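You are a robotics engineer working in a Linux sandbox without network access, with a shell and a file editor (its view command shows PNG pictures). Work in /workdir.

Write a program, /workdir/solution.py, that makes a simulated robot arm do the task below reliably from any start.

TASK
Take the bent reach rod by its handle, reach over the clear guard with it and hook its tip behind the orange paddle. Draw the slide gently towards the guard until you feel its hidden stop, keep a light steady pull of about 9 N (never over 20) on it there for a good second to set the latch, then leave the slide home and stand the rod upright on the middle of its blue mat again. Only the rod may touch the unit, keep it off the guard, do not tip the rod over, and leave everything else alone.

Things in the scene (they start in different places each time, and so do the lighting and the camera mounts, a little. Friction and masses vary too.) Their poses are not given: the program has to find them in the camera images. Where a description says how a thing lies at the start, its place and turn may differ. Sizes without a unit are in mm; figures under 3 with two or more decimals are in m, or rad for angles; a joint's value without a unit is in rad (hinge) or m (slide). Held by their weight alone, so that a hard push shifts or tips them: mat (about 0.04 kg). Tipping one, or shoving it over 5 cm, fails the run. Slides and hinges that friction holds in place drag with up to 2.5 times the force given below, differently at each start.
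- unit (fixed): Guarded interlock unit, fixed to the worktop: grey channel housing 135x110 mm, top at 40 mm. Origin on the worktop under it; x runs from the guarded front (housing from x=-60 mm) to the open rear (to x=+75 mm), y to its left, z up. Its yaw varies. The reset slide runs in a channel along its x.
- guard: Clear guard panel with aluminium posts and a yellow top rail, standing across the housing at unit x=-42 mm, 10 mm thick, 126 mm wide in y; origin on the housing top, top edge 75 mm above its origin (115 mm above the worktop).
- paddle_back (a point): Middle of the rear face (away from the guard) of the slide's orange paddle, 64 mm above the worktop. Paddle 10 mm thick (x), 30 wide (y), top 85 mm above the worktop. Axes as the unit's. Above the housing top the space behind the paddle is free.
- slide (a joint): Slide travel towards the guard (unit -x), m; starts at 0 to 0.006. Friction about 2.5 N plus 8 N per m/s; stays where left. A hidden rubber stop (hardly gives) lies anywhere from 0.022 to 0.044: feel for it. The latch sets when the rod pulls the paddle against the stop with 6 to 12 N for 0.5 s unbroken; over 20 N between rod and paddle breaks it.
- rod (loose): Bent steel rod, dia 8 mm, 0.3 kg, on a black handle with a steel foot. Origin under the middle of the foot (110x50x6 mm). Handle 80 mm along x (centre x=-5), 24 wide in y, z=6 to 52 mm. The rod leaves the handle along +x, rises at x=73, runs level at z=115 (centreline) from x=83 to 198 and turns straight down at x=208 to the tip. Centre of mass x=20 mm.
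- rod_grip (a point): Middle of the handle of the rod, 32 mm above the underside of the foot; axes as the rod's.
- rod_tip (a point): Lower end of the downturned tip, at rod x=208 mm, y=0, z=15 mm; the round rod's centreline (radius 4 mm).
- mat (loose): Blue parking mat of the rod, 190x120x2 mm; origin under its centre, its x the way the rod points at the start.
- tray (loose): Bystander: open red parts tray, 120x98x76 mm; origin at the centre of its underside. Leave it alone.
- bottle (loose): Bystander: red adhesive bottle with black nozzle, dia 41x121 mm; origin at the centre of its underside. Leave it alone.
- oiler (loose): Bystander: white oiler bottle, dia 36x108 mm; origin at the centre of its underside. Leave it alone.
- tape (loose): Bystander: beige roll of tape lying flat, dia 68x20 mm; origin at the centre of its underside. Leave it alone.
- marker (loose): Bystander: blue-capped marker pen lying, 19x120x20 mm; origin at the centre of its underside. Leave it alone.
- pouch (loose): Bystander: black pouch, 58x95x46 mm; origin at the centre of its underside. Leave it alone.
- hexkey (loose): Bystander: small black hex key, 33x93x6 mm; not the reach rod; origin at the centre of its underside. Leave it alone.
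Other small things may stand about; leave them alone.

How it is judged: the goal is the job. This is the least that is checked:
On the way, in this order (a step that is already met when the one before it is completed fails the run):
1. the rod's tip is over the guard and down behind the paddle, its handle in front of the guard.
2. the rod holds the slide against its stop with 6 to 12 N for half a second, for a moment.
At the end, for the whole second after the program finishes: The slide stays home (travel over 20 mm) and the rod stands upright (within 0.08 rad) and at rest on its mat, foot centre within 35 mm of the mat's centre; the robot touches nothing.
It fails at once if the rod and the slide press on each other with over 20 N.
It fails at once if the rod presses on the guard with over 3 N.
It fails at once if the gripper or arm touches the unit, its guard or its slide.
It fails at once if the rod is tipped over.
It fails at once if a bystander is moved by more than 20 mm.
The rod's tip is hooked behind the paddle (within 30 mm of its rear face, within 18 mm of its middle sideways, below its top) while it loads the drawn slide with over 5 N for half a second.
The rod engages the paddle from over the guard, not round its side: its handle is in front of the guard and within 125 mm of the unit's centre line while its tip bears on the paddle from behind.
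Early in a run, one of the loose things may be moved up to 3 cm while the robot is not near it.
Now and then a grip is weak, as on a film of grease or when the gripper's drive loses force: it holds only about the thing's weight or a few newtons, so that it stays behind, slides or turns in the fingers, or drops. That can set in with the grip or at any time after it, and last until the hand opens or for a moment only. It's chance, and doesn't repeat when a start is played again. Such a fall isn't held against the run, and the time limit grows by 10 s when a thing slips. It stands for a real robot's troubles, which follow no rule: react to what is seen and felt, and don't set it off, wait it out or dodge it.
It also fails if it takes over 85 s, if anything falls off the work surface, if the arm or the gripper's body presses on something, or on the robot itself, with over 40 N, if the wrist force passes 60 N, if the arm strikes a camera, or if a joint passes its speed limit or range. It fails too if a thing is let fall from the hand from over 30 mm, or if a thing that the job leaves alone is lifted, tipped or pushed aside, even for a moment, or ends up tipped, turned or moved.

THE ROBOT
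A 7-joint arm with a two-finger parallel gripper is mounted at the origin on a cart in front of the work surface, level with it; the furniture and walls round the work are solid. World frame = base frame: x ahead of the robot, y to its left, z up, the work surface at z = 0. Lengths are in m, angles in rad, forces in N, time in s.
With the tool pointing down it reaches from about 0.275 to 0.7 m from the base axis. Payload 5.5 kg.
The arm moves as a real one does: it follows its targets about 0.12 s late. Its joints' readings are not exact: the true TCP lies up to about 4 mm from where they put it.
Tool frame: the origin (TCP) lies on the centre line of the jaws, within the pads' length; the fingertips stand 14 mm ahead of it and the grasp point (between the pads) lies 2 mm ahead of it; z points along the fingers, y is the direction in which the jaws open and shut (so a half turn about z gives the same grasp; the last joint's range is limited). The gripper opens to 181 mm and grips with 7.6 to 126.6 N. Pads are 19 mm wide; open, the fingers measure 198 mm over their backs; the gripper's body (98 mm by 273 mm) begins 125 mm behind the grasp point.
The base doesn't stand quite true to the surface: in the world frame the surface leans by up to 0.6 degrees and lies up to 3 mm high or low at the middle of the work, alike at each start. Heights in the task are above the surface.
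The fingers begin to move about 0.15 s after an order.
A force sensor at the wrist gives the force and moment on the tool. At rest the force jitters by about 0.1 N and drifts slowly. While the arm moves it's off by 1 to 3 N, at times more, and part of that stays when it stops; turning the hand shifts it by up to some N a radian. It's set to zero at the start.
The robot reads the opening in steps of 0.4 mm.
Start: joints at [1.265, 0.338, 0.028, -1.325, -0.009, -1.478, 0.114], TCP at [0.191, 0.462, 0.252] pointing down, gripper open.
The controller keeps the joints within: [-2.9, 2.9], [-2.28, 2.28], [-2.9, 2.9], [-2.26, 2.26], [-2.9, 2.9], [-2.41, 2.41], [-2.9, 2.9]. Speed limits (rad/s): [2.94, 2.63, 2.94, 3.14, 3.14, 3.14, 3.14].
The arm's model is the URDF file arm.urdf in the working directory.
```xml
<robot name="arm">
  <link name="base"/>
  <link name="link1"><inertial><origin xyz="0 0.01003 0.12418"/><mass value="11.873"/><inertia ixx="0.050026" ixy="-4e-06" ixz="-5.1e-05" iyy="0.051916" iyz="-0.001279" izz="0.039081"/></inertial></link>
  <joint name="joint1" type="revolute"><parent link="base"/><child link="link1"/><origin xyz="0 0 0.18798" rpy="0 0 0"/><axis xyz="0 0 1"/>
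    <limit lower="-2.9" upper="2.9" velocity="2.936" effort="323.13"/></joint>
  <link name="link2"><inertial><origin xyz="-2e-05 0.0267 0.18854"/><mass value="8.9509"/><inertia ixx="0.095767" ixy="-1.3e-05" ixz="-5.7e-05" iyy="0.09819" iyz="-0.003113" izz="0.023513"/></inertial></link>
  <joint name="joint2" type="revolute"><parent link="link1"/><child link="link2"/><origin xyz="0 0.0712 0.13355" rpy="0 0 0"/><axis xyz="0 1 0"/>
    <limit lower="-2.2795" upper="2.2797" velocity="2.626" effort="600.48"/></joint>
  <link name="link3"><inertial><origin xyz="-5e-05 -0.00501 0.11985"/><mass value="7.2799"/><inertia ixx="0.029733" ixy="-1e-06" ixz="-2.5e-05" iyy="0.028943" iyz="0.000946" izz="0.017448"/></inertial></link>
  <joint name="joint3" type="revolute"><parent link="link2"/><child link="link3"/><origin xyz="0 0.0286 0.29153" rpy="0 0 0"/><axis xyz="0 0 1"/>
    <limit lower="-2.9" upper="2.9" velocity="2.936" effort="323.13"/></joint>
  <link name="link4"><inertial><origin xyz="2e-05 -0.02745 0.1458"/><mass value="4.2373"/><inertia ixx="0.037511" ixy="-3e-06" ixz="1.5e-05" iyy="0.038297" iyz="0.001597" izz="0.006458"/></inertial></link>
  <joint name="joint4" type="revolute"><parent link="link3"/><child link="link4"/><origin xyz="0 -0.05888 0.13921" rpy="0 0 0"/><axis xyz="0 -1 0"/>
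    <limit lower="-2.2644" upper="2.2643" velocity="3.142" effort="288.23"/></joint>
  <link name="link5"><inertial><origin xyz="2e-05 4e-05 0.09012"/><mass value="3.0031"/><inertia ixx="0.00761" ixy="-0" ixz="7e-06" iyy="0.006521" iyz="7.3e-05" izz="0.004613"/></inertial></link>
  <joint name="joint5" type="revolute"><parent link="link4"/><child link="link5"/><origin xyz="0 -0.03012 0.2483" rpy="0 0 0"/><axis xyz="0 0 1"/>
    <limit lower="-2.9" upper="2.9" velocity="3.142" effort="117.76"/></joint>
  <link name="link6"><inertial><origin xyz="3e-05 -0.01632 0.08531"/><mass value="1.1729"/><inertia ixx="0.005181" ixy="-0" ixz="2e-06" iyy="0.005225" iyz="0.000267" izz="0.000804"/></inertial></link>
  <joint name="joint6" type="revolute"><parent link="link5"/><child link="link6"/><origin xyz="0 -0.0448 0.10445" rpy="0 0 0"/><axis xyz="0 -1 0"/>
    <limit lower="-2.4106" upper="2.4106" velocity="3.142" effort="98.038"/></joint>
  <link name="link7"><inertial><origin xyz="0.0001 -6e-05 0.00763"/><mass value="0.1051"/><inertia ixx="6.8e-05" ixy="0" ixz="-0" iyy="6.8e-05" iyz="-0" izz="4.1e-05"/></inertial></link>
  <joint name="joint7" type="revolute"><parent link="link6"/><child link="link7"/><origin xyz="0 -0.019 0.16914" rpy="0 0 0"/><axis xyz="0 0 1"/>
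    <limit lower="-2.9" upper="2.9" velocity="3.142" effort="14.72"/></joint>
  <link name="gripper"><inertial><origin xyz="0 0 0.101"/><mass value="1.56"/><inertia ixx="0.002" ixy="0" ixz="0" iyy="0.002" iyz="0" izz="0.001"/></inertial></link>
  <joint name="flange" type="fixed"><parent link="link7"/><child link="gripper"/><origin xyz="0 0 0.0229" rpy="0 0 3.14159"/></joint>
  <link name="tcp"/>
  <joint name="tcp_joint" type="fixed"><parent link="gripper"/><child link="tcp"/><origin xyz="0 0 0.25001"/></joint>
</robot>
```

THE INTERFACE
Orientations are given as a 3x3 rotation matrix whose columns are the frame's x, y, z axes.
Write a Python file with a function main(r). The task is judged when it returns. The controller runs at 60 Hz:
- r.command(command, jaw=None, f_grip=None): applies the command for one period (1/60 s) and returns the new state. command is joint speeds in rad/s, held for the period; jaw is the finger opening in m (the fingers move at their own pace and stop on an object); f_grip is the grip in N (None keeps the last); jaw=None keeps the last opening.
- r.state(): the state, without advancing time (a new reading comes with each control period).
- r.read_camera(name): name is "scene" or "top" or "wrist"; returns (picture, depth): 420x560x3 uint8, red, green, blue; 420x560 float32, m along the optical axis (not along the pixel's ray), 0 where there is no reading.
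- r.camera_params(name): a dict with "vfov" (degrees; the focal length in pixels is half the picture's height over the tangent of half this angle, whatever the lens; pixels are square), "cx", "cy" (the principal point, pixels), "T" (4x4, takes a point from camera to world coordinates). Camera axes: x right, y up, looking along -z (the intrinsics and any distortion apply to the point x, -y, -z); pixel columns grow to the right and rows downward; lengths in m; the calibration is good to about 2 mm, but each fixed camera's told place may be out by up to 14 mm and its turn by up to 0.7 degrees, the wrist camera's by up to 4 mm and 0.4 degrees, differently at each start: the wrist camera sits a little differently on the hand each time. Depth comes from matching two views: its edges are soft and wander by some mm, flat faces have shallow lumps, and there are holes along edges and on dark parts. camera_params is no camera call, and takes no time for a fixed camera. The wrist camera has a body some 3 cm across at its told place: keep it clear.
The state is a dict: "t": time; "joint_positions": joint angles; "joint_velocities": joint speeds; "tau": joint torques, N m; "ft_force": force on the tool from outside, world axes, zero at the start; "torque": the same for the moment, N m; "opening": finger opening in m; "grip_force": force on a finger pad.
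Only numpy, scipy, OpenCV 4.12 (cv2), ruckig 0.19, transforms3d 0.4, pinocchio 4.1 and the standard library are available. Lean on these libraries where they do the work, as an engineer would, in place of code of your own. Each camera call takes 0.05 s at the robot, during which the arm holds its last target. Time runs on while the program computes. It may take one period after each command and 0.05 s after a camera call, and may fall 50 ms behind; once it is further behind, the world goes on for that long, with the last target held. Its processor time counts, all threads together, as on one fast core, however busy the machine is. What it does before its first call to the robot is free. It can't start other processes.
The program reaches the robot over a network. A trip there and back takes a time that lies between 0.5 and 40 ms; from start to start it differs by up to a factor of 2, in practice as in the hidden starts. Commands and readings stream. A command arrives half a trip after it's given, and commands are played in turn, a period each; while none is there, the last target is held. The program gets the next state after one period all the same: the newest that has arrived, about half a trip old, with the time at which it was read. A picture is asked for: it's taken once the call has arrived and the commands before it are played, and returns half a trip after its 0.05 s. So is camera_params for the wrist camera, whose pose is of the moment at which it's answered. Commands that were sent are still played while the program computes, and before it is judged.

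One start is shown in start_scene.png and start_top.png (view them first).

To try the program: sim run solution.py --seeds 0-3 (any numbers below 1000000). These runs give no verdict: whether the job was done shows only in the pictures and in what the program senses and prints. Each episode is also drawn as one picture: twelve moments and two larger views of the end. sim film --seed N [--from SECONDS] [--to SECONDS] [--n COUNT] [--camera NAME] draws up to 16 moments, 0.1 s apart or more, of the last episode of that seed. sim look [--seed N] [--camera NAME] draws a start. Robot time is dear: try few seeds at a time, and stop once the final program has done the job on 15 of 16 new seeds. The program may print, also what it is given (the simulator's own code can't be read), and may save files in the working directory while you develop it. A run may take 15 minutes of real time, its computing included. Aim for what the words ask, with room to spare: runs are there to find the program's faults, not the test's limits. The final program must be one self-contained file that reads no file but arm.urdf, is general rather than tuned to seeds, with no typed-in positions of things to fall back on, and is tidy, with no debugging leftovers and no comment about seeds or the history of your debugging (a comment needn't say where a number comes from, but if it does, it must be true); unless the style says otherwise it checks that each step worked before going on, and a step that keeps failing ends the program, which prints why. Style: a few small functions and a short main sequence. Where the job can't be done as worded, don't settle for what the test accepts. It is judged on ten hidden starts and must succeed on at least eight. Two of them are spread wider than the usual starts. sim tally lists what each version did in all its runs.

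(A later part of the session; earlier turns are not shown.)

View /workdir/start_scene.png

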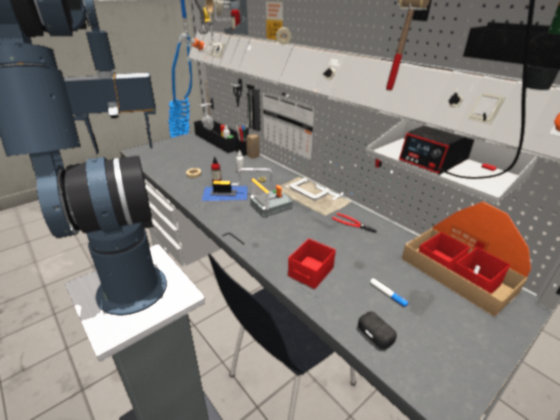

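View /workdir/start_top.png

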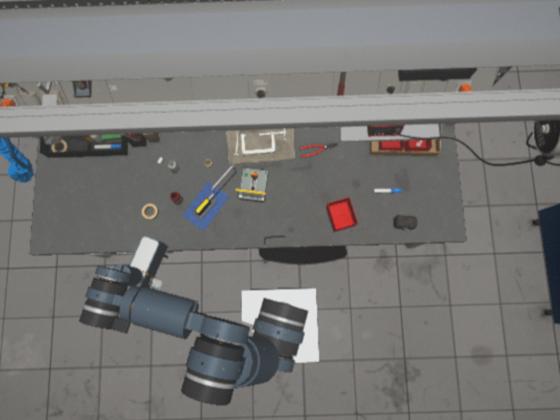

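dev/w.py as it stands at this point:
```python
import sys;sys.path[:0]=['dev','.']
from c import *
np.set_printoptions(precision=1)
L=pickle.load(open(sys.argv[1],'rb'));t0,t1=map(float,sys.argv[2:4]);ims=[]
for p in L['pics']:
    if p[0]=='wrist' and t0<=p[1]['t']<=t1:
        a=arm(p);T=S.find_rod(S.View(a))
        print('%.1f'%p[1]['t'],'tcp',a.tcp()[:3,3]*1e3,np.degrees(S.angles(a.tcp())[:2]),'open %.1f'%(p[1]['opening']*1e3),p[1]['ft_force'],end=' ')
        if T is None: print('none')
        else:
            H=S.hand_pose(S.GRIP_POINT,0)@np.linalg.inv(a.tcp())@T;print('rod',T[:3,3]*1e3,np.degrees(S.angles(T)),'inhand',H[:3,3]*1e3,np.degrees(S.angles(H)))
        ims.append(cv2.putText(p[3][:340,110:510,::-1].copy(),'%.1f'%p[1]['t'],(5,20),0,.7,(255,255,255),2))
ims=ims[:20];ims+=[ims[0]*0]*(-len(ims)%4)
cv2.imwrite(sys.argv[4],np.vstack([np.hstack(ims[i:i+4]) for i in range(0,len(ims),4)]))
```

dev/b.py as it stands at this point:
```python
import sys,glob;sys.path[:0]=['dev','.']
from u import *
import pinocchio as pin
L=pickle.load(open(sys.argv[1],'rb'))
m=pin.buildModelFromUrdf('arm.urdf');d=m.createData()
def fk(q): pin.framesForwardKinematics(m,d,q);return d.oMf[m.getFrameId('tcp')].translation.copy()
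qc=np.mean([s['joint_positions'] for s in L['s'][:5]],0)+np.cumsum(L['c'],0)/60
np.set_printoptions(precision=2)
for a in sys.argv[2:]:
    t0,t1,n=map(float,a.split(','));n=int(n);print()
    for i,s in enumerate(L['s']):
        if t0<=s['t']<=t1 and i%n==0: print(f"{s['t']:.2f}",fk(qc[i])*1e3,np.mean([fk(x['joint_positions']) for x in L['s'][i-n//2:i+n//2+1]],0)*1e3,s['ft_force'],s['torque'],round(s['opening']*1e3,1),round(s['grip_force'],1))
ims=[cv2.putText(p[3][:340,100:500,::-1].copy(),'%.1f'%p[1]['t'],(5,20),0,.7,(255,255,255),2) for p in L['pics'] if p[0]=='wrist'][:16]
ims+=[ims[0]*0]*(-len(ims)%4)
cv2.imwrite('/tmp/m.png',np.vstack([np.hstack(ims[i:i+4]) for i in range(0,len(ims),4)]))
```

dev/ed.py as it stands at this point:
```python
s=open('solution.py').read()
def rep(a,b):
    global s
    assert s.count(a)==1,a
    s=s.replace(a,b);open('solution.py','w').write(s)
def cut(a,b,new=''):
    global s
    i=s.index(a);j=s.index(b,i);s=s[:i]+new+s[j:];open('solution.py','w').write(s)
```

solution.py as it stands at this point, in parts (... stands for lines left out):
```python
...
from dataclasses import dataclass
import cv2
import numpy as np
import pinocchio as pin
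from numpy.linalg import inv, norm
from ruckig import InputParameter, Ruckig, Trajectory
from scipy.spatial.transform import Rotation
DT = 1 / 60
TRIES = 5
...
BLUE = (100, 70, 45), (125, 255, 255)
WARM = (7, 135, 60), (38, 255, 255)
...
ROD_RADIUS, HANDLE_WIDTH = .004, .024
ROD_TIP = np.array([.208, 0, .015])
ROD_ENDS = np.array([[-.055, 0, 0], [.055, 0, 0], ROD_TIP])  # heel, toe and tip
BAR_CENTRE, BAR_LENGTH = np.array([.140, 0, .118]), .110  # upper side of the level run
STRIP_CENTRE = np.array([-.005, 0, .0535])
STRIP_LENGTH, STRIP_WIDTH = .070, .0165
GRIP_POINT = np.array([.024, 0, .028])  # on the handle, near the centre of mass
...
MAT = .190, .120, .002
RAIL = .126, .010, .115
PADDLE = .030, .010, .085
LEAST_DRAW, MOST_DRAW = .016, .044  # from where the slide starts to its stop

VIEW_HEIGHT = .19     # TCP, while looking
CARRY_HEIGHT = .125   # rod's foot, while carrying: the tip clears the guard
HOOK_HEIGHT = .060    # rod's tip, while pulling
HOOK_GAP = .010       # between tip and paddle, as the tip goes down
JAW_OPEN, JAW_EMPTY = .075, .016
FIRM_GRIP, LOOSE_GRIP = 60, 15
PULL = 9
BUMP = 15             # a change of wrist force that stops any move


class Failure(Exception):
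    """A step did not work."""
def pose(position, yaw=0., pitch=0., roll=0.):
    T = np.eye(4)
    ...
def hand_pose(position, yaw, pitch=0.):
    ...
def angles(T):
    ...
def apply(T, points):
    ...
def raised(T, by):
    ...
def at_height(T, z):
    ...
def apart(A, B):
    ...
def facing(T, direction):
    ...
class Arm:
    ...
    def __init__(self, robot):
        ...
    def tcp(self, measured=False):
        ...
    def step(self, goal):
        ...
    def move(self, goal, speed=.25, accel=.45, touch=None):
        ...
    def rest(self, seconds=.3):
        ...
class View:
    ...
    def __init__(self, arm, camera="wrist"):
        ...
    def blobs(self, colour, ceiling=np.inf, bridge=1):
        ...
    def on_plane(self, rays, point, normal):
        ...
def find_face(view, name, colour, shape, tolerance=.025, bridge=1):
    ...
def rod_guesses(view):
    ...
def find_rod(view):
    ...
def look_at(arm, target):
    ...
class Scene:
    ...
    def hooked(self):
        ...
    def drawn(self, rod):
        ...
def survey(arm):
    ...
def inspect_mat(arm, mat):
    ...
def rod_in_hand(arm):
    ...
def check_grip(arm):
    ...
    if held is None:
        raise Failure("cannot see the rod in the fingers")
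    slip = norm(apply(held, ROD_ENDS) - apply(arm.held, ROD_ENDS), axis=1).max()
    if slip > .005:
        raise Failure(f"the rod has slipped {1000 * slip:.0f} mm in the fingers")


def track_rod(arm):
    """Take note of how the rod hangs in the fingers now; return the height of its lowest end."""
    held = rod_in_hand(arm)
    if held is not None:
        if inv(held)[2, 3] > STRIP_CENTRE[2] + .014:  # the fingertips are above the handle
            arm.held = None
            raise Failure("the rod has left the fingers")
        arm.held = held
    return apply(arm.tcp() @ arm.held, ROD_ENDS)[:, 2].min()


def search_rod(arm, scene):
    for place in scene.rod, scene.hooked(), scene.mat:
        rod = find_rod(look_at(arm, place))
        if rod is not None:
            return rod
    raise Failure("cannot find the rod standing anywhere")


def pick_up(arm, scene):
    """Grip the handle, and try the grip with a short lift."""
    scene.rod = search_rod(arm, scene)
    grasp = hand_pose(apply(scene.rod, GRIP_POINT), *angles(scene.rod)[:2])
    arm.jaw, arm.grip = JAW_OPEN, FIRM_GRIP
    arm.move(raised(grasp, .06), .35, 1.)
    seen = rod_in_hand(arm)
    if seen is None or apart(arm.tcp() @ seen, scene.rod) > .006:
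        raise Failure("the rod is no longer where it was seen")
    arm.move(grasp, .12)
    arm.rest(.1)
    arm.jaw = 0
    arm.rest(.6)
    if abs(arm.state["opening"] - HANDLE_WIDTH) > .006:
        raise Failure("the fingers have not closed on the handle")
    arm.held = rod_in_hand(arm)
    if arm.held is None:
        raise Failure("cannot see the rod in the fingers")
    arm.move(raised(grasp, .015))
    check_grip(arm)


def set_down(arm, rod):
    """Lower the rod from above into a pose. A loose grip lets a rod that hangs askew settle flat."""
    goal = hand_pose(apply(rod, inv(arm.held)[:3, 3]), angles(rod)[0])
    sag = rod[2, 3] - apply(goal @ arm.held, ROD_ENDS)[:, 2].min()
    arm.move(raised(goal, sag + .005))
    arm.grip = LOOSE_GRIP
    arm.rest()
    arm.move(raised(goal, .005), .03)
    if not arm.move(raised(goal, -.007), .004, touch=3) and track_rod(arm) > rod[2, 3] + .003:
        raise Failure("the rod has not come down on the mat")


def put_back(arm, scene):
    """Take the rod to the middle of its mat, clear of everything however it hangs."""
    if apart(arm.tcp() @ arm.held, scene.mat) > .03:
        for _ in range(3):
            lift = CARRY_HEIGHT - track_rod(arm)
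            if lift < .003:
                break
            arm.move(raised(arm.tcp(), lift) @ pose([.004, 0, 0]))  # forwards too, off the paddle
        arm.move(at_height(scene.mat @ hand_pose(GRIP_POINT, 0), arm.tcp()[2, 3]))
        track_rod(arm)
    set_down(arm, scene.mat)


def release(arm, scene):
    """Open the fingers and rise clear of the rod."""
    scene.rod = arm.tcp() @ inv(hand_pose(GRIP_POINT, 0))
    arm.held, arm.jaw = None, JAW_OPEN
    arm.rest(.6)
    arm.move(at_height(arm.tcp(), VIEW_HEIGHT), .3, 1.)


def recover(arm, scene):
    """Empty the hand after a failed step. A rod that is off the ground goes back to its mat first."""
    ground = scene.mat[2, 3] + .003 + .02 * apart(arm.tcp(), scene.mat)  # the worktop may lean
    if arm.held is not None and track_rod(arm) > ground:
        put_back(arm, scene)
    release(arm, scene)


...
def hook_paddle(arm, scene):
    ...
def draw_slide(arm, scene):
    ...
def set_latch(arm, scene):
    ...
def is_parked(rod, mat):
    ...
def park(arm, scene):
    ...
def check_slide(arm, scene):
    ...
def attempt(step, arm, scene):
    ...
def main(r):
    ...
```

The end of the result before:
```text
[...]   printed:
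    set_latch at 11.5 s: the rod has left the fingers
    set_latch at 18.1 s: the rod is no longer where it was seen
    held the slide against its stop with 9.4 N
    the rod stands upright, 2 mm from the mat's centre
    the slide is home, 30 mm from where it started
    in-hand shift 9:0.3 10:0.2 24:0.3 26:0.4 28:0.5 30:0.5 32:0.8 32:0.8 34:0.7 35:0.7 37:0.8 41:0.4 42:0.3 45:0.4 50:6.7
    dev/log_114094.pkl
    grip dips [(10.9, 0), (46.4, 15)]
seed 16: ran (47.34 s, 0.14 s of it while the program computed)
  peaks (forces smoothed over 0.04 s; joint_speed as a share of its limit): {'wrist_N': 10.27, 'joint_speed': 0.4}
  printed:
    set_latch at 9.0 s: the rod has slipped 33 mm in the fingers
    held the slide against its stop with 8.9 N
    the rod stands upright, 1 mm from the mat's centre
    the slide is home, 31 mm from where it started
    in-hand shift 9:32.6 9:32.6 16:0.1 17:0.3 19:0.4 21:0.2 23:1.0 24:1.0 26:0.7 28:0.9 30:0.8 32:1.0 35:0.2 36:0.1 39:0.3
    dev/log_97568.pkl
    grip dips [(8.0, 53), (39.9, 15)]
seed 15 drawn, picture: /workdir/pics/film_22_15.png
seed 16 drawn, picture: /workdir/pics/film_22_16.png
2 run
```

```bash
cd /workdir; python3 dev/w.py dev/log_114094.pkl 10 26.5 /tmp/a.png; echo; python3 dev/w.py dev/log_114094.pkl 42 56 /tmp/b.png; echo; python3 dev/w.py dev/log_97568.pkl 7 14 /tmp/c.png; python3 dev/b.py dev/log_114094.pkl 46,51,12;python3 dev/b.py dev/log_97568.pkl 39.7,43,12; python3 -c "
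import cv2,numpy as np
cv2.imwrite('/tmp/m.png',np.vstack([cv2.imread(f'/tmp/{k}.png') for k in 'abc']))"
```

View /tmp/m.png

```text
10.4 tcp [ 488.  -318.4  154.2] [22.2 -0.4] open 23.6 [ 0.1 -0.1 -2.3] rod [ 464.7 -323.9  125.2] [22.  -0.3 -0. ] inhand [ 0.2  3.7 -0.8] [-0.2  0.1  0. ]
13.2 tcp [ 493.7 -146.3  191.1] [10.3 -0.1] open 75.1 [ 0.5 -0.6  0.3] none
14.9 tcp [504.2 172.  190.2] [-11.3  -0. ] open 75.1 [ 0.2 -0.6  0.1] none
16.9 tcp [ 496.  -315.5  191. ] [21.9 -0.1] open 75.1 [ 0.3 -0.5  0.2] rod [ 456.2 -256.2    8.1] [50.5  0.3  7.7] inhand [   8.9   70.1 -154.8] [28.6  0.3  7.8]
18.2 tcp [ 475.7 -240.3   96.3] [50.5  0.3] open 75.1 [ 0.1 -0.2  0.4] rod [ 458.5 -268.3    7. ] [45.3  0.6 -3.7] inhand [ -8.2  -4.4 -61.5] [-5.2  0.3 -3.6]
20.2 tcp [ 474.9 -239.7  190.6] [50.6  0. ] open 75.1 [ 0.  -0.   0.1] rod [ 456.8 -267.7    7.3] [46.   0.7 -2.3] inhand [  -9.1   -3.5 -155.2] [-4.6  0.6 -2.3]
21.3 tcp [ 474.  -249.7   96.3] [46.   0.5] open 75.1 [ 0.2 -0.3  0.4] rod [ 458.8 -267.3    7. ] [45.5  0.5 -3.2] inhand [  1.6  -1.2 -61.6] [-0.4 -0.1 -3.1]
23.3 tcp [ 473.2 -249.9   35.2] [46.   0.6] open 24.0 [0.2 0.5 4.2] rod [ 454.2 -263.5    6.5] [46.8  0.4  0. ] inhand [ 1.4  4.2 -1. ] [ 0.9 -0.2  0.1]
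24.2 tcp [ 472.7 -250.2   50.8] [45.9  0.7] open 24.0 [ 0.2 -0.2 -2.4] rod [ 453.5 -263.8   22. ] [46.8  0.6  0. ] inhand [ 1.2  4.4 -1.1] [ 0.9 -0.1  0.1]
25.6 tcp [ 472.7 -249.8  154.2] [46.   0.7] open 24.0 [ 0.2 -0.2 -2.5] rod [ 453.7 -263.6  125.5] [46.8  0.5  0. ] inhand [ 1.2  4.1 -1. ] [ 0.8 -0.1  0. ]

42.1 tcp [476.1 172.7 153.9] [-12.2   0.2] open 24.0 [ 0.2 -0.7 -2.4] rod [454.5 181.5 125. ] [-11.4   0.    0. ] inhand [ 1.2  4.1 -1. ] [ 0.8 -0.1  0.1]
45.1 tcp [ 496.5 -314.9  155. ] [22.  -0.1] open 24.0 [ 0.4 -0.3 -2.3] rod [ 473.8 -319.4  125.9] [22.7 -0.3 -0. ] inhand [ 1.2  4.4 -1. ] [ 0.7 -0.2  0. ]
50.2 tcp [ 496.6 -320.6   30.5] [21.9 -0. ] open 24.0 [ 0.1 -0.5  1.7] rod [ 475.1 -325.     6.5] [21.8 -0.4  0. ] inhand [2.4 3.9 4. ] [-0.1 -0.3  0.1]
52.5 tcp [ 496.1 -315.7  191.5] [22. -0.] open 75.1 [ 0.2 -0.3  0.2] rod [ 473.9 -322.9    7.1] [22.6 -0.4  1.9] inhand [   0.6    2.  -156.3] [ 0.6 -0.4  2. ]
54.5 tcp [567.2 159.8 190.9] [-11.3  -0. ] open 75.1 [ 0.2 -0.7  0.2] none

8.2 tcp [ 467.1 -340.7   34.4] [13.  -0.6] open 23.6 [-1.3  0.4  1.7] rod [ 444.1 -345.9    5.5] [13.1 -0.6  0. ] inhand [ 0.1  0.2 -0.7] [0.2 0.1 0. ]
9.1 tcp [ 466.8 -341.1   50.1] [13.  -0.6] open 23.6 [-0.6  0.6 -3.5] rod [ 437.8 -347.5   21.1] [13.1  8.3 -0.2] inhand [-6.1  0.3 -0.7] [ 0.2  8.9 -0.1]
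9.4 tcp [ 467.1 -341.4   50.4] [13.  -0.6] open 23.6 [-0.7  0.4 -3.5] rod [ 438.4 -347.6   21.3] [13.2  8.3 -0. ] inhand [-5.8  0.4 -0.7] [0.2 8.9 0.1]
11.6 tcp [ 467. -341.  191.] [12.9 -0.1] open 68.6 [-0.7  0.4 -0.1] rod [ 436.7 -349.     6.1] [12.5 -0.6 -1.5] inhand [  -7.7   -0.8 -156.8] [-0.4 -0.4 -1.5]
12.8 tcp [ 460.1 -344.1   94.9] [12.5 -0.5] open 75.1 [-0.8  0.3 -0.1] rod [ 436.3 -347.     5.7] [13.6 -0.6  1. ] inhand [ -0.6   2.6 -61. ] [ 1.1 -0.1  1.1]

46.16 [ 496.39 -319.8    45.22] [ 497.13 -318.75   55.84] [ 0.44 -0.31 -3.43] [ 0.02 -0.01 -0.01] 24.0 59.1
46.36 [ 496.41 -319.93   42.23] [ 496.99 -319.49   43.9 ] [ 0.25 -0.05 -3.03] [ 0.01  0.03 -0.01] 24.0 59.1
46.56 [ 496.41 -319.93   42.23] [ 497.36 -319.88   42.82] [ 0.28 -0.04 -2.41] [0.01 0.01 0.  ] 24.0 14.9
46.76 [ 496.41 -319.93   42.05] [ 497.29 -319.89   42.74] [ 0.74 -0.5   1.02] [-0.02 -0.12  0.01] 24.0 15.0
46.96 [ 496.41 -319.93   41.59] [ 497.27 -319.87   42.56] [ 0.23 -0.29  1.8 ] [0.04 0.01 0.01] 24.0 15.0
47.16 [ 496.41 -319.93   40.79] [ 497.32 -319.86   42.27] [-0.08  0.24  1.67] [ 0.2   0.09 -0.01] 24.0 15.0
47.36 [ 496.41 -319.93   39.99] [ 497.33 -319.86   41.39] [0.03 0.01 1.71] [0.16 0.05 0.  ] 24.0 15.0
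47.56 [ 496.41 -319.93   39.19] [ 497.05 -320.     40.15] [ 0.13 -0.18  1.62] [ 0.1   0.02 -0.02] 24.0 15.0
47.76 [ 496.41 -319.93   38.39] [ 496.62 -320.34   39.38] [-0.13  0.54  1.77] [ 0.36  0.1  -0.02] 24.0 15.0
47.96 [ 496.41 -319.93   37.59] [ 496.59 -320.4    38.59] [-0.01  0.77  1.78] [ 0.36  0.12 -0.02] 24.0 15.0
48.16 [ 496.41 -319.93   36.79] [ 496.62 -320.39   37.78] [-0.08  0.8   1.9 ] [ 0.37  0.14 -0.02] 24.0 15.0
48.36 [ 496.41 -319.93   35.99] [ 496.64 -320.38   36.98] [-0.01  0.72  1.66] [ 0.37  0.14 -0.03] 24.0 15.0
48.56 [ 496.41 -319.93   35.19] [ 496.67 -320.38   36.18] [-0.05  0.58  1.8 ] [ 0.38  0.12 -0.02] 24.0 15.0
48.76 [ 496.41 -319.93   34.39] [ 496.68 -320.38   35.4 ] [-0.04  0.38  1.79] [ 0.34  0.12 -0.01] 24.0 15.0
48.96 [ 496.41 -319.93   33.59] [ 496.53 -320.58   34.58] [-0.04  0.63  1.84] [ 0.38  0.11 -0.02] 24.0 15.0
49.16 [ 496.41 -319.93   32.79] [ 496.52 -320.61   33.78] [0.25 0.43 1.62] [ 0.33  0.12 -0.02] 24.0 15.0
49.36 [ 496.41 -319.93   31.99] [ 496.55 -320.59   32.99] [0.14 0.29 1.73] [ 0.3   0.1  -0.02] 24.0 15.0
49.56 [ 496.41 -319.93   31.19] [ 496.55 -320.6    32.19] [0.02 0.23 1.81] [ 0.26  0.08 -0.02] 24.0 15.0
49.76 [ 496.41 -319.93   30.39] [ 496.58 -320.57   31.38] [ 0.21 -0.04  1.82] [ 0.22  0.08 -0.02] 24.0 15.0
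49.96 [ 496.41 -319.93   30.02] [ 496.58 -320.57   30.67] [ 0.28 -0.4   1.84] [ 0.12  0.02 -0.03] 24.0 15.0
50.23 [ 496.41 -319.93   30.02] [ 496.56 -320.57   30.48] [ 0.16 -0.42  1.72] [ 0.08  0.04 -0.  ] 24.0 15.0
50.43 [ 496.41 -319.93   30.02] [ 496.57 -320.57   30.47] [ 0.27 -0.25  0.34] [ 0.03 -0.01 -0.  ] 34.3 0.0
50.63 [ 496.41 -319.93   30.02] [ 496.57 -320.56   30.47] [ 0.25 -0.31  0.47] [ 0.02 -0.01 -0.03] 71.6 0.0
50.83 [ 496.41 -319.92   30.13] [ 496.56 -320.56   30.47] [ 0.23 -0.41  0.27] [ 0.03 -0.01 -0.02] 75.1 0.0

39.83 [ 475.91 -335.05   41.21] [ 476.33 -334.68   44.86] [-0.95  0.42 -4.61] [ 0.04  0.05 -0.03] 23.6 59.7
40.02 [ 475.91 -335.05   41.14] [ 476.82 -334.96   41.8 ] [-0.62  0.38 -3.58] [ 0.04  0.03 -0.04] 24.0 14.9
40.23 [ 475.91 -335.05   41.14] [ 476.6  -335.19   41.64] [-0.81  0.43 -3.28] [ 0.03  0.03 -0.02] 24.0 14.9
40.42 [ 475.91 -335.05   40.58] [ 476.54 -335.17   41.51] [-0.8   0.33 -3.41] [ 0.03  0.05 -0.02] 24.0 14.9
40.62 [ 475.91 -335.05   39.78] [ 476.68 -335.23   41.24] [-0.58  0.48 -3.33] [ 0.02  0.04 -0.03] 24.0 14.9
40.83 [ 475.91 -335.05   38.98] [ 476.68 -335.21   40.41] [-0.69  0.35 -3.25] [ 0.01  0.03 -0.02] 24.0 14.9
41.02 [ 475.91 -335.05   38.18] [ 476.4  -335.19   39.14] [-0.51  0.54 -3.65] [ 0.05  0.02 -0.03] 24.0 14.9
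41.23 [ 475.91 -335.05   37.38] [ 476.35 -335.34   38.35] [-0.71  0.38 -3.33] [ 0.03  0.04 -0.03] 24.0 14.9
41.42 [ 475.91 -335.05   36.58] [ 476.37 -335.32   37.56] [-0.86  0.29 -3.35] [ 0.01  0.04 -0.03] 24.0 14.9
41.62 [ 475.91 -335.05   35.78] [ 476.36 -335.31   36.74] [-0.89  0.42 -3.5 ] [ 0.02  0.05 -0.04] 24.0 14.9
41.83 [ 475.91 -335.05   34.98] [ 476.37 -335.28   35.94] [-1.02  0.45 -3.48] [ 0.03  0.04 -0.04] 24.0 14.9
42.02 [ 475.91 -335.05   34.18] [ 476.39 -335.28   35.17] [-0.91  0.33 -2.54] [ 0.02  0.07 -0.03] 24.0 14.9
42.23 [ 475.91 -335.05   33.98] [ 476.5  -335.36   34.8 ] [-2.99  0.41  7.37] [0.3  0.51 0.  ] 24.0 15.0
42.42 [ 475.91 -335.05   33.98] [ 476.62 -335.39   34.67] [-0.91  0.27  0.07] [ 0.02  0.03 -0.02] 53.0 0.0
42.62 [ 475.91 -335.05   33.98] [ 476.5  -335.34   34.43] [-0.85  0.36  0.17] [ 0.02  0.04 -0.03] 74.7 0.0
42.83 [ 475.91 -335.05   36.79] [ 476.38 -335.25   34.14] [-0.76  0.2   0.07] [ 0.03  0.02 -0.03] 75.1 0.0
```

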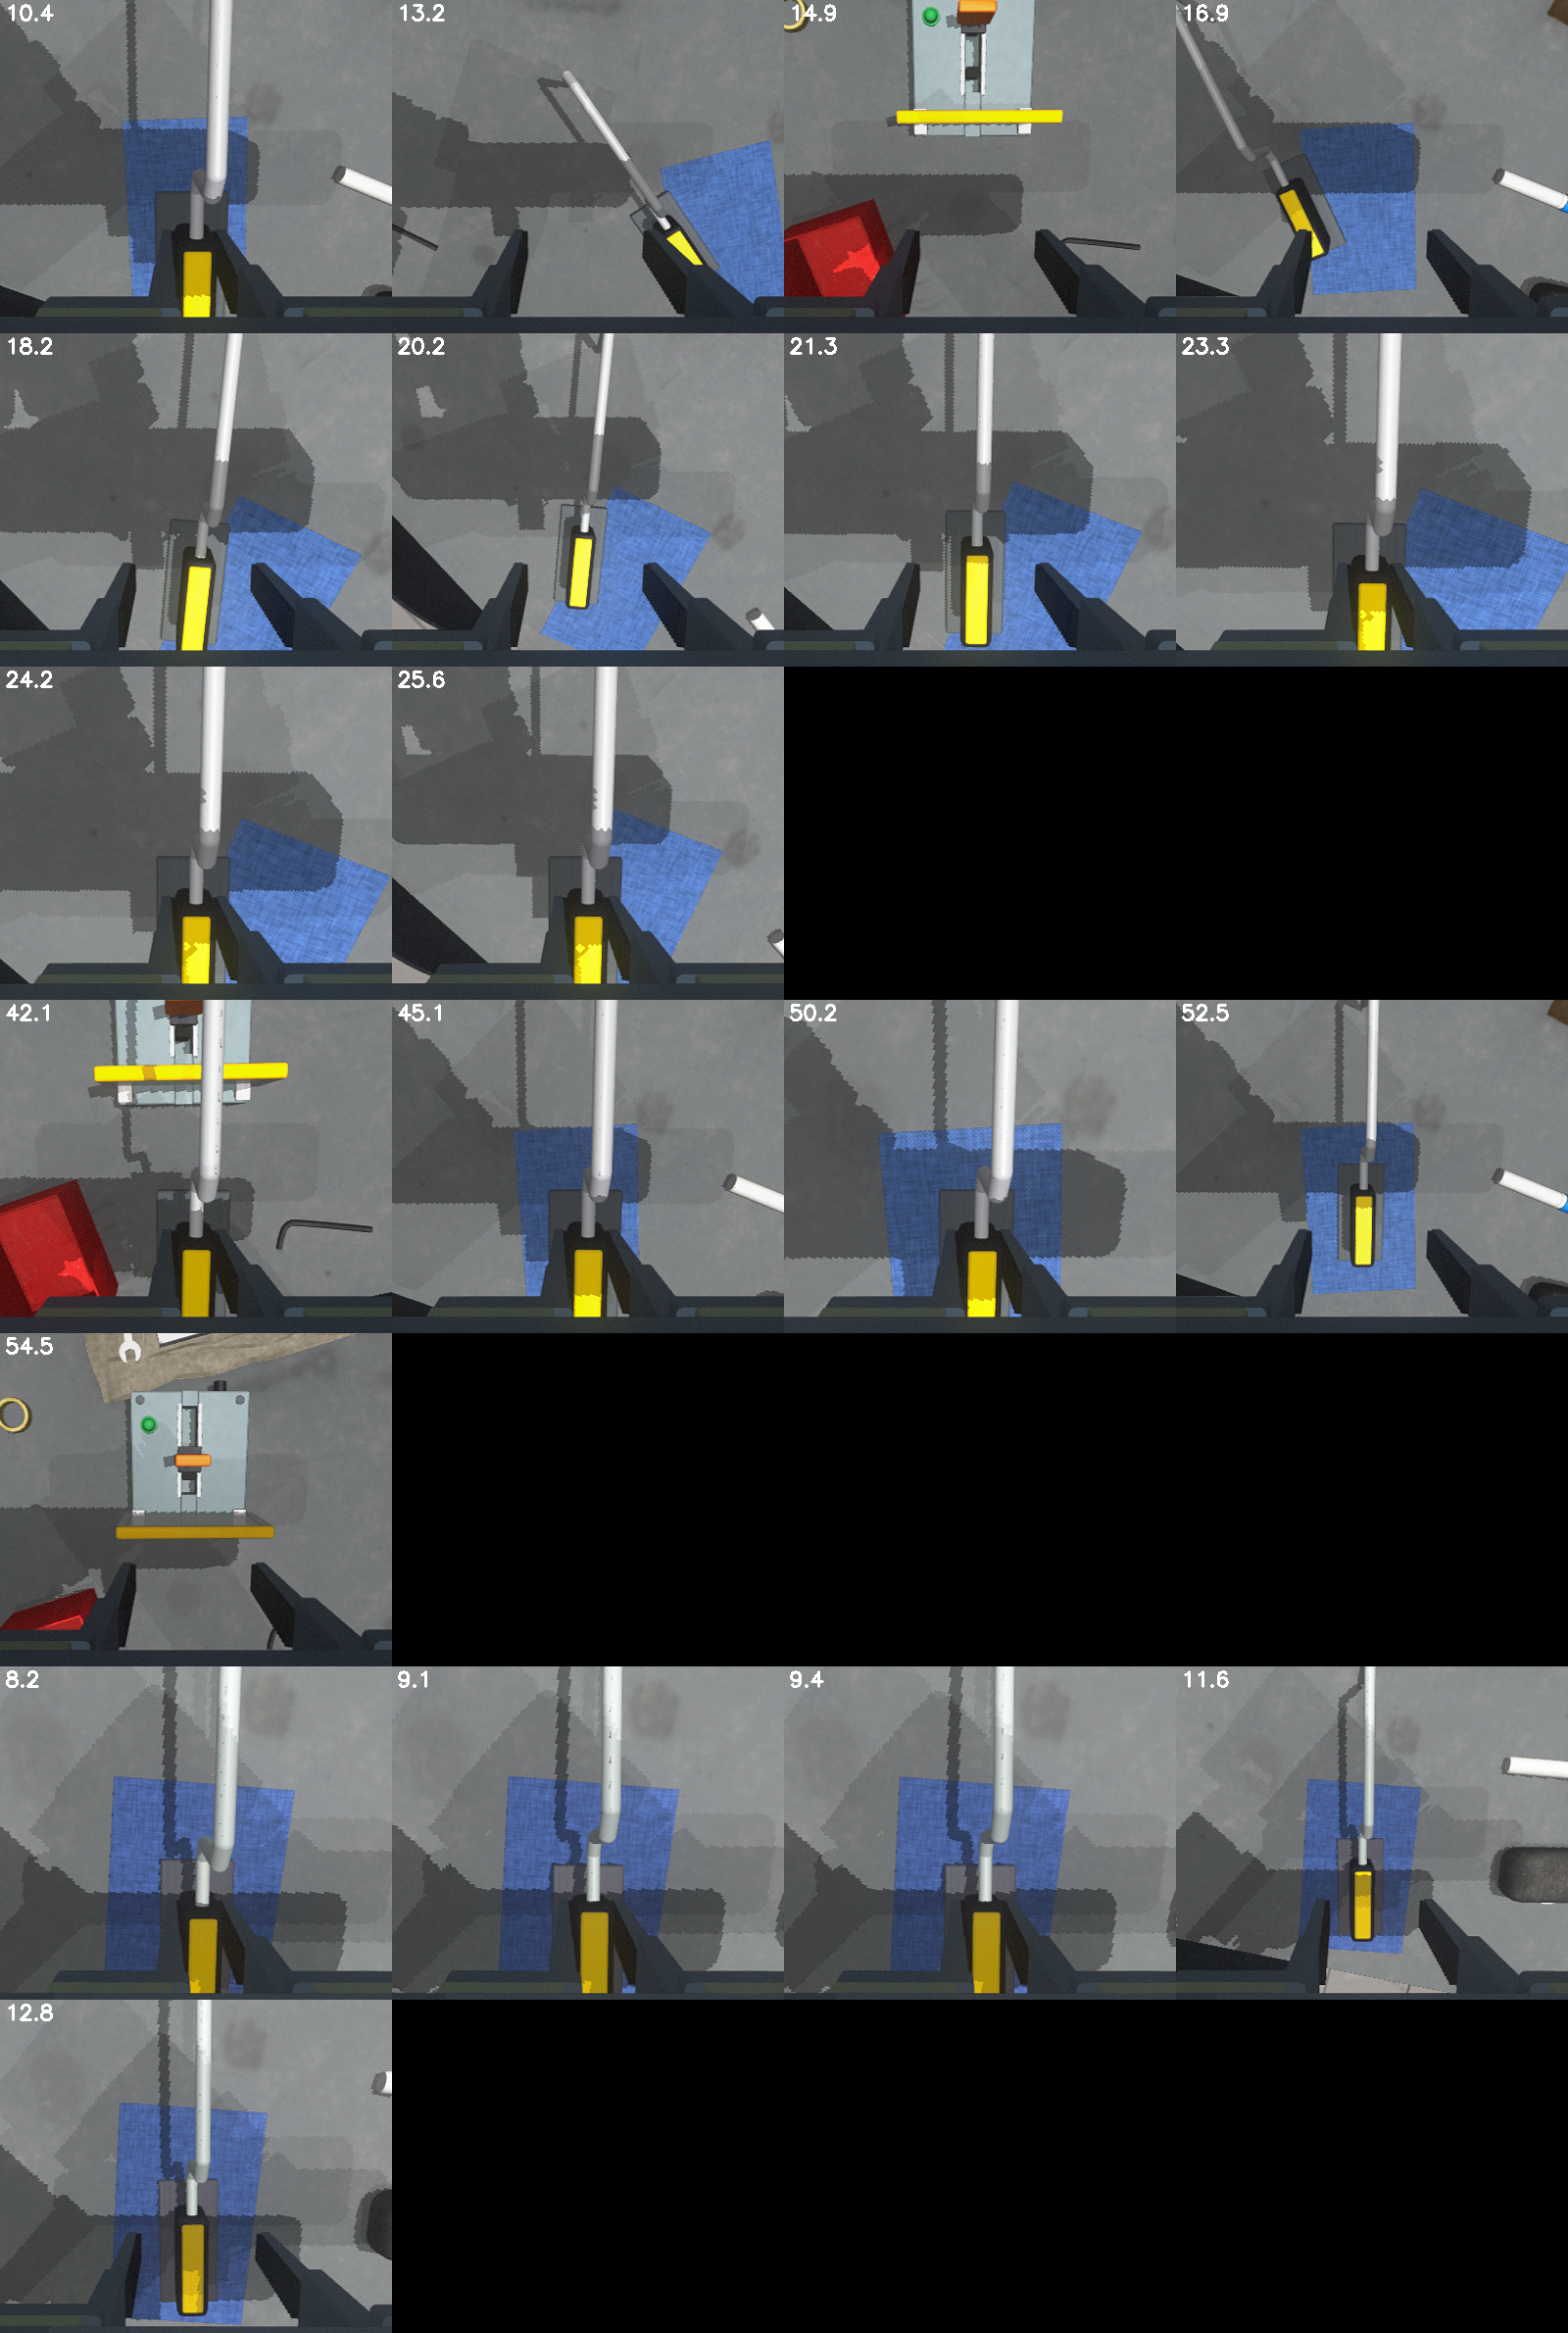

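```bash
cd /workdir; PYTHONPATH=dev python3 - <<'E'
from ed import *
rep('FIRM_GRIP, LOOSE_GRIP = 60, 15','LOOSE_GRIP, FIRM_GRIP, TIGHT_GRIP = 15, 60, 120')
cut('def track_rod','def pick_up','''def track_rod(arm):
    """Take note of how the rod hangs in the fingers now; return its pose in the world."""
    held = rod_in_hand(arm)
    if held is not None:
        if inv(held)[2, 3] > STRIP_CENTRE[2] + .014:  # the fingertips are above the handle
            arm.held = None
            raise Failure("the rod has left the fingers")
        arm.held = held
    return arm.tcp() @ arm.held


def search_rod(arm, scene):
    """Look for the rod where it last was, then along its route; measure it from straight above."""
    ends = pin.SE3(scene.mat), pin.SE3(scene.hooked())
    route = [pin.SE3.Interpolate(*ends, share).homogeneous for share in np.linspace(0, 1, 5)]
    for place in [scene.rod] + sorted(route, key=lambda T: apart(T, scene.rod)):
        rod = find_rod(look_at(arm, place))
        if rod is not None and norm(apply(rod, ROD_ENDS)[:, :2] - apply(place, ROD_ENDS)[:, :2]) > .04:
            rod = find_rod(look_at(arm, rod))
        if rod is not None:
            return rod
    raise Failure("cannot find the rod standing anywhere")


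''')
cut('def set_down','def release','''def set_down(arm, rod):
    """Lower the rod from above into a pose, until its support is felt."""
    goal = hand_pose(apply(rod, inv(arm.held)[:3, 3]), angles(rod)[0])
    sag = rod[2, 3] - apply(goal @ arm.held, ROD_ENDS)[:, 2].min()
    arm.move(raised(goal, sag + .005))
    arm.rest()
    if arm.move(raised(goal, .005), .015, touch=2.5):
        arm.grip = LOOSE_GRIP  # it hangs askew and has landed on one end: let it swivel flat
        arm.move(raised(goal, .005), .015)
    if not arm.move(raised(goal, -.007), .004, touch=3) and track_rod(arm)[2, 3] > rod[2, 3] + .003:
        raise Failure("the rod has not come down on the mat")


def put_back(arm, scene):
    """Take the rod to the middle of its mat, high enough however it hangs."""
    if apart(arm.tcp() @ arm.held, scene.mat) > .03:
        for _ in range(3):
            lift = CARRY_HEIGHT - apply(track_rod(arm), ROD_ENDS)[:, 2].min()
            if lift < .003:
                break
            arm.move(raised(arm.tcp(), lift) @ pose([.004, 0, 0]))  # forwards too, off the paddle
        arm.move(at_height(scene.mat @ hand_pose(GRIP_POINT, 0), arm.tcp()[2, 3]))
        track_rod(arm)
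    set_down(arm, scene.mat)


''')
rep('''    if arm.held is not None and track_rod(arm) > ground:
''','''    if arm.held is not None and track_rod(arm)[2, 3] > ground:
        arm.grip = TIGHT_GRIP
''')
E
# D: turn the rod in the fingers by pitching the hand with a light grip while the foot is on the mat
cat solution.py dev/rec.py - > dev/tD.py <<'E'
_r2, _done = rod_in_hand, []
def rod_in_hand(arm):
    h = _r2(arm)
    if arm.jaw == 0 and not _done:
        _done.append(1); T = arm.tcp(); arm.jaw = .03; arm.rest(.4)
        arm.move(T @ pose([0,0,0], 0, .25)); arm.jaw = 0; arm.rest(.6)
        arm.move(raised(arm.tcp(), .1)); arm.move(raised(T, .1)); arm.held = h
        check_grip(arm)
    return h
E
sim run dev/tD.py --seeds 15
cat solution.py dev/rec.py - > dev/tC.py <<'E'
_pb, _t = put_back, []
def put_back(arm, scene):
    _t.append(arm.state['t']); _pb(arm, scene)
def inject(s, jaw, grip): return (.026 if _t and 2.4 < s['t'] - _t[0] < 2.7 else jaw), grip
E
sim run dev/tC.py --seeds 17
```

```text
seed 15: ran (53.99 s, 0.08 s of it while the program computed)
  peaks (forces smoothed over 0.04 s; joint_speed as a share of its limit): {'wrist_N': 9.79, 'joint_speed': 0.44}
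  printed:
    set_latch at 12.4 s: the rod has slipped 46 mm in the fingers
    held the slide against its stop with 9.3 N
    the rod stands upright, 2 mm from the mat's centre
    the slide is home, 30 mm from where it started
    in-hand shift 12:45.8 13:45.7 23:0.2 25:0.5 28:0.4 29:0.3 31:0.3 32:0.3 33:0.2 35:0.2 36:0.4 40:0.1 42:0.2 45:0.1
    dev/log_114094.pkl
    grip dips [(8.2, 0), (14.9, 15), (48.5, 0)]
seed 15 drawn, picture: /workdir/pics/film_23_15.png
1 run
seed 17: stopped at 52.83 s: the program stopped with an error, or used up its computing time (52.83 s)
  peaks (forces smoothed over 0.04 s; joint_speed as a share of its limit): {'wrist_N': 9.75, 'joint_speed': 0.36}
  printed:
    Traceback (most recent call last):
      File "/workdir/dev/tC.py", line 525, in main
        print(name); pickle.dump(log, open(name, 'wb'))
                     ~~~~~~~~~~~^^^^^^^^^^^^^^^^^^^^^^^
    OSError: [Errno 27] File too large
    held the slide against its stop with 9.1 N
    park at 29.0 s: the rod has left the fingers
    park at 35.4 s: cannot find the rod standing anywhere
    park at 41.0 s: cannot find the rod standing anywhere
    park at 46.5 s: cannot find the rod standing anywhere
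    park at 52.1 s: cannot find the rod standing anywhere
    stopped: park has failed 5 times
    in-hand shift 9:0.2 10:0.2 12:0.7 14:0.1 16:0.2 16:0.2 18:0.4 19:0.2 20:0.1 21:0.2 23:0.2 26:0.1 28:0.4
    dev/log_122304.pkl
seed 17 drawn, picture: /workdir/pics/film_24_17.png
1 run
```

View /workdir/pics/film_24_17.png

```bash
cd /workdir; rm dev/log_122304.pkl; python3 dev/b.py dev/log_114094.pkl 14.3,18.5,12; python3 dev/w.py dev/log_114094.pkl 12 21 /tmp/a.png; sim film --seed 17 --from 28 --to 29.6 --n 8 --camera wrist
```

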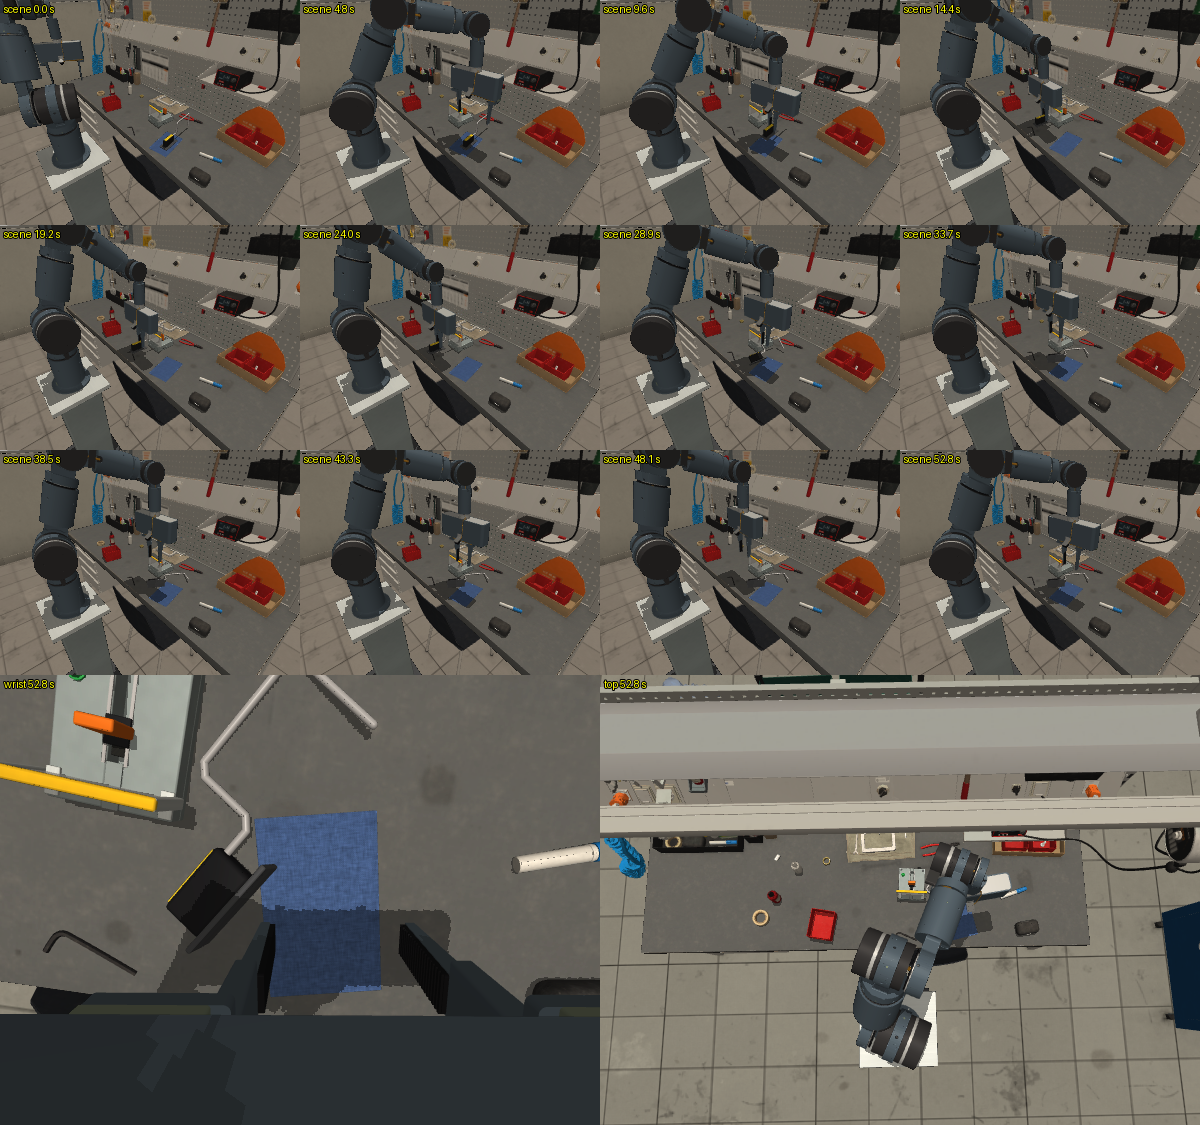

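```text

14.44 [ 498.1  -318.79   66.62] [ 498.47 -319.56   70.03] [ 0.32 -0.11 -1.94] [ 0.01 -0.   -0.01] 23.2 120.0
14.64 [ 498.1  -318.79   63.62] [ 498.68 -318.98   66.38] [ 0.38 -0.29 -2.57] [ 0.03  0.   -0.04] 23.2 120.0
14.84 [ 498.1  -318.79   60.62] [ 498.65 -318.88   62.98] [0.07 0.18 0.19] [ 0.23 -0.26  0.  ] 23.2 120.0
15.04 [ 498.1  -318.79   58.84] [ 498.55 -319.01   60.73] [-0.03 -0.41 -0.95] [ 0.11 -0.1   0.01] 24.0 15.0
15.24 [ 498.1  -318.79   55.84] [ 498.67 -319.02   58.29] [-0.05 -0.26 -0.68] [ 0.07 -0.12 -0.02] 24.0 15.0
15.44 [ 498.1  -318.79   52.84] [ 498.58 -318.89   55.11] [ 0.09 -0.66 -0.44] [ 0.07 -0.13 -0.03] 24.0 15.0
15.64 [ 498.1  -318.79   49.84] [ 498.62 -318.85   52.12] [-0.21 -0.38 -0.81] [ 0.06 -0.12 -0.03] 24.0 15.0
15.84 [ 498.1  -318.79   46.84] [ 498.67 -318.79   49.13] [ 0.1  -0.33 -0.96] [ 0.08 -0.12 -0.02] 24.0 15.0
16.04 [ 498.1  -318.79   43.84] [ 498.7  -318.72   46.12] [-0.16 -0.6  -0.8 ] [ 0.08 -0.13 -0.01] 24.0 15.0
16.24 [ 498.1  -318.79   42.09] [ 498.63 -318.73   43.31] [ 0.26 -0.2  -1.13] [ 0.07 -0.16 -0.01] 24.0 15.0
16.44 [ 498.1  -318.79   41.46] [ 498.6  -318.9    42.31] [ 0.02 -0.27 -0.77] [ 0.13 -0.14  0.01] 24.0 15.0
16.64 [ 498.1  -318.79   40.66] [ 498.72 -318.96   41.82] [ 0.02 -0.53 -0.66] [ 0.06 -0.13 -0.01] 24.0 15.0
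16.84 [ 498.1  -318.79   39.86] [ 498.61 -318.88   40.71] [-0.02 -0.59 -0.8 ] [ 0.05 -0.15 -0.04] 24.0 15.0
17.04 [ 498.1  -318.79   39.06] [ 498.62 -318.85   39.96] [ 0.06 -0.59 -0.69] [ 0.08 -0.14 -0.01] 24.0 15.0
17.24 [ 498.1  -318.79   38.26] [ 498.65 -318.85   39.2 ] [-0.06 -0.51 -0.78] [ 0.06 -0.12 -0.02] 24.0 15.0
17.44 [ 498.1  -318.79   37.59] [ 498.63 -318.86   38.5 ] [-1.26 -1.06  3.48] [-0.02  0.2  -0.01] 24.0 15.0
17.64 [ 498.1  -318.79   37.59] [ 498.73 -318.88   38.23] [ 0.12 -0.53  0.23] [ 0.    0.01 -0.03] 31.2 0.0
17.84 [ 498.1  -318.79   37.59] [ 498.74 -318.87   38.16] [ 0.34 -0.42  0.19] [ 0.01 -0.   -0.02] 70.1 0.0
18.04 [ 498.1  -318.79   37.62] [ 498.7  -318.85   38.04] [ 0.13 -0.3   0.39] [ 0.02  0.01 -0.01] 75.1 0.0
18.24 [ 498.09 -318.79   48.15] [ 497.5  -318.25   37.99] [ 0.59 -0.58  0.35] [ 0.01 -0.03 -0.01] 75.1 0.0
18.44 [ 498.08 -318.78   92.84] [ 492.45 -316.17   55.84] [ 0.68 -1.15 -2.21] [ 0.01 -0.02 -0.01] 75.1 0.0
12.5 tcp [ 488.3 -318.1  136.3] [22.2 -0.4] open 23.6 [ 0.3 -0.3 -2.2] rod [ 458.  -325.8  113.9] [22.2 13.8  0.3] inhand [-7.1  4.3  5.8] [ 0.  14.2  0.4]
12.7 tcp [ 488.6 -318.2  136.4] [22.2 -0.4] open 23.6 [ 0.4 -0.4 -1.9] rod [ 458.3 -326.1  114.2] [22.  13.8  0.1] inhand [-7.2  4.2  6. ] [-0.2 14.2  0.2]
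19.4 tcp [ 497.8 -319.1  189.7] [21.9  0. ] open 75.1 [ 0.2 -0.2  0.2] rod [ 469.1 -324.3    7. ] [22.4 -0.4  1.7] inhand [  -4.5    5.9 -154.8] [ 0.5 -0.4  1.7]
20.6 tcp [ 493.3 -316.2   97.5] [22.5 -0.5] open 75.1 [ 0.3 -0.5  0.3] rod [ 471.8 -325.8    6.7] [21.8 -0.4 -0.1] inhand [ -0.4  -0.3 -62.5] [-0.8  0.1  0.1]
picture: /workdir/pics/part_1_17.png
```

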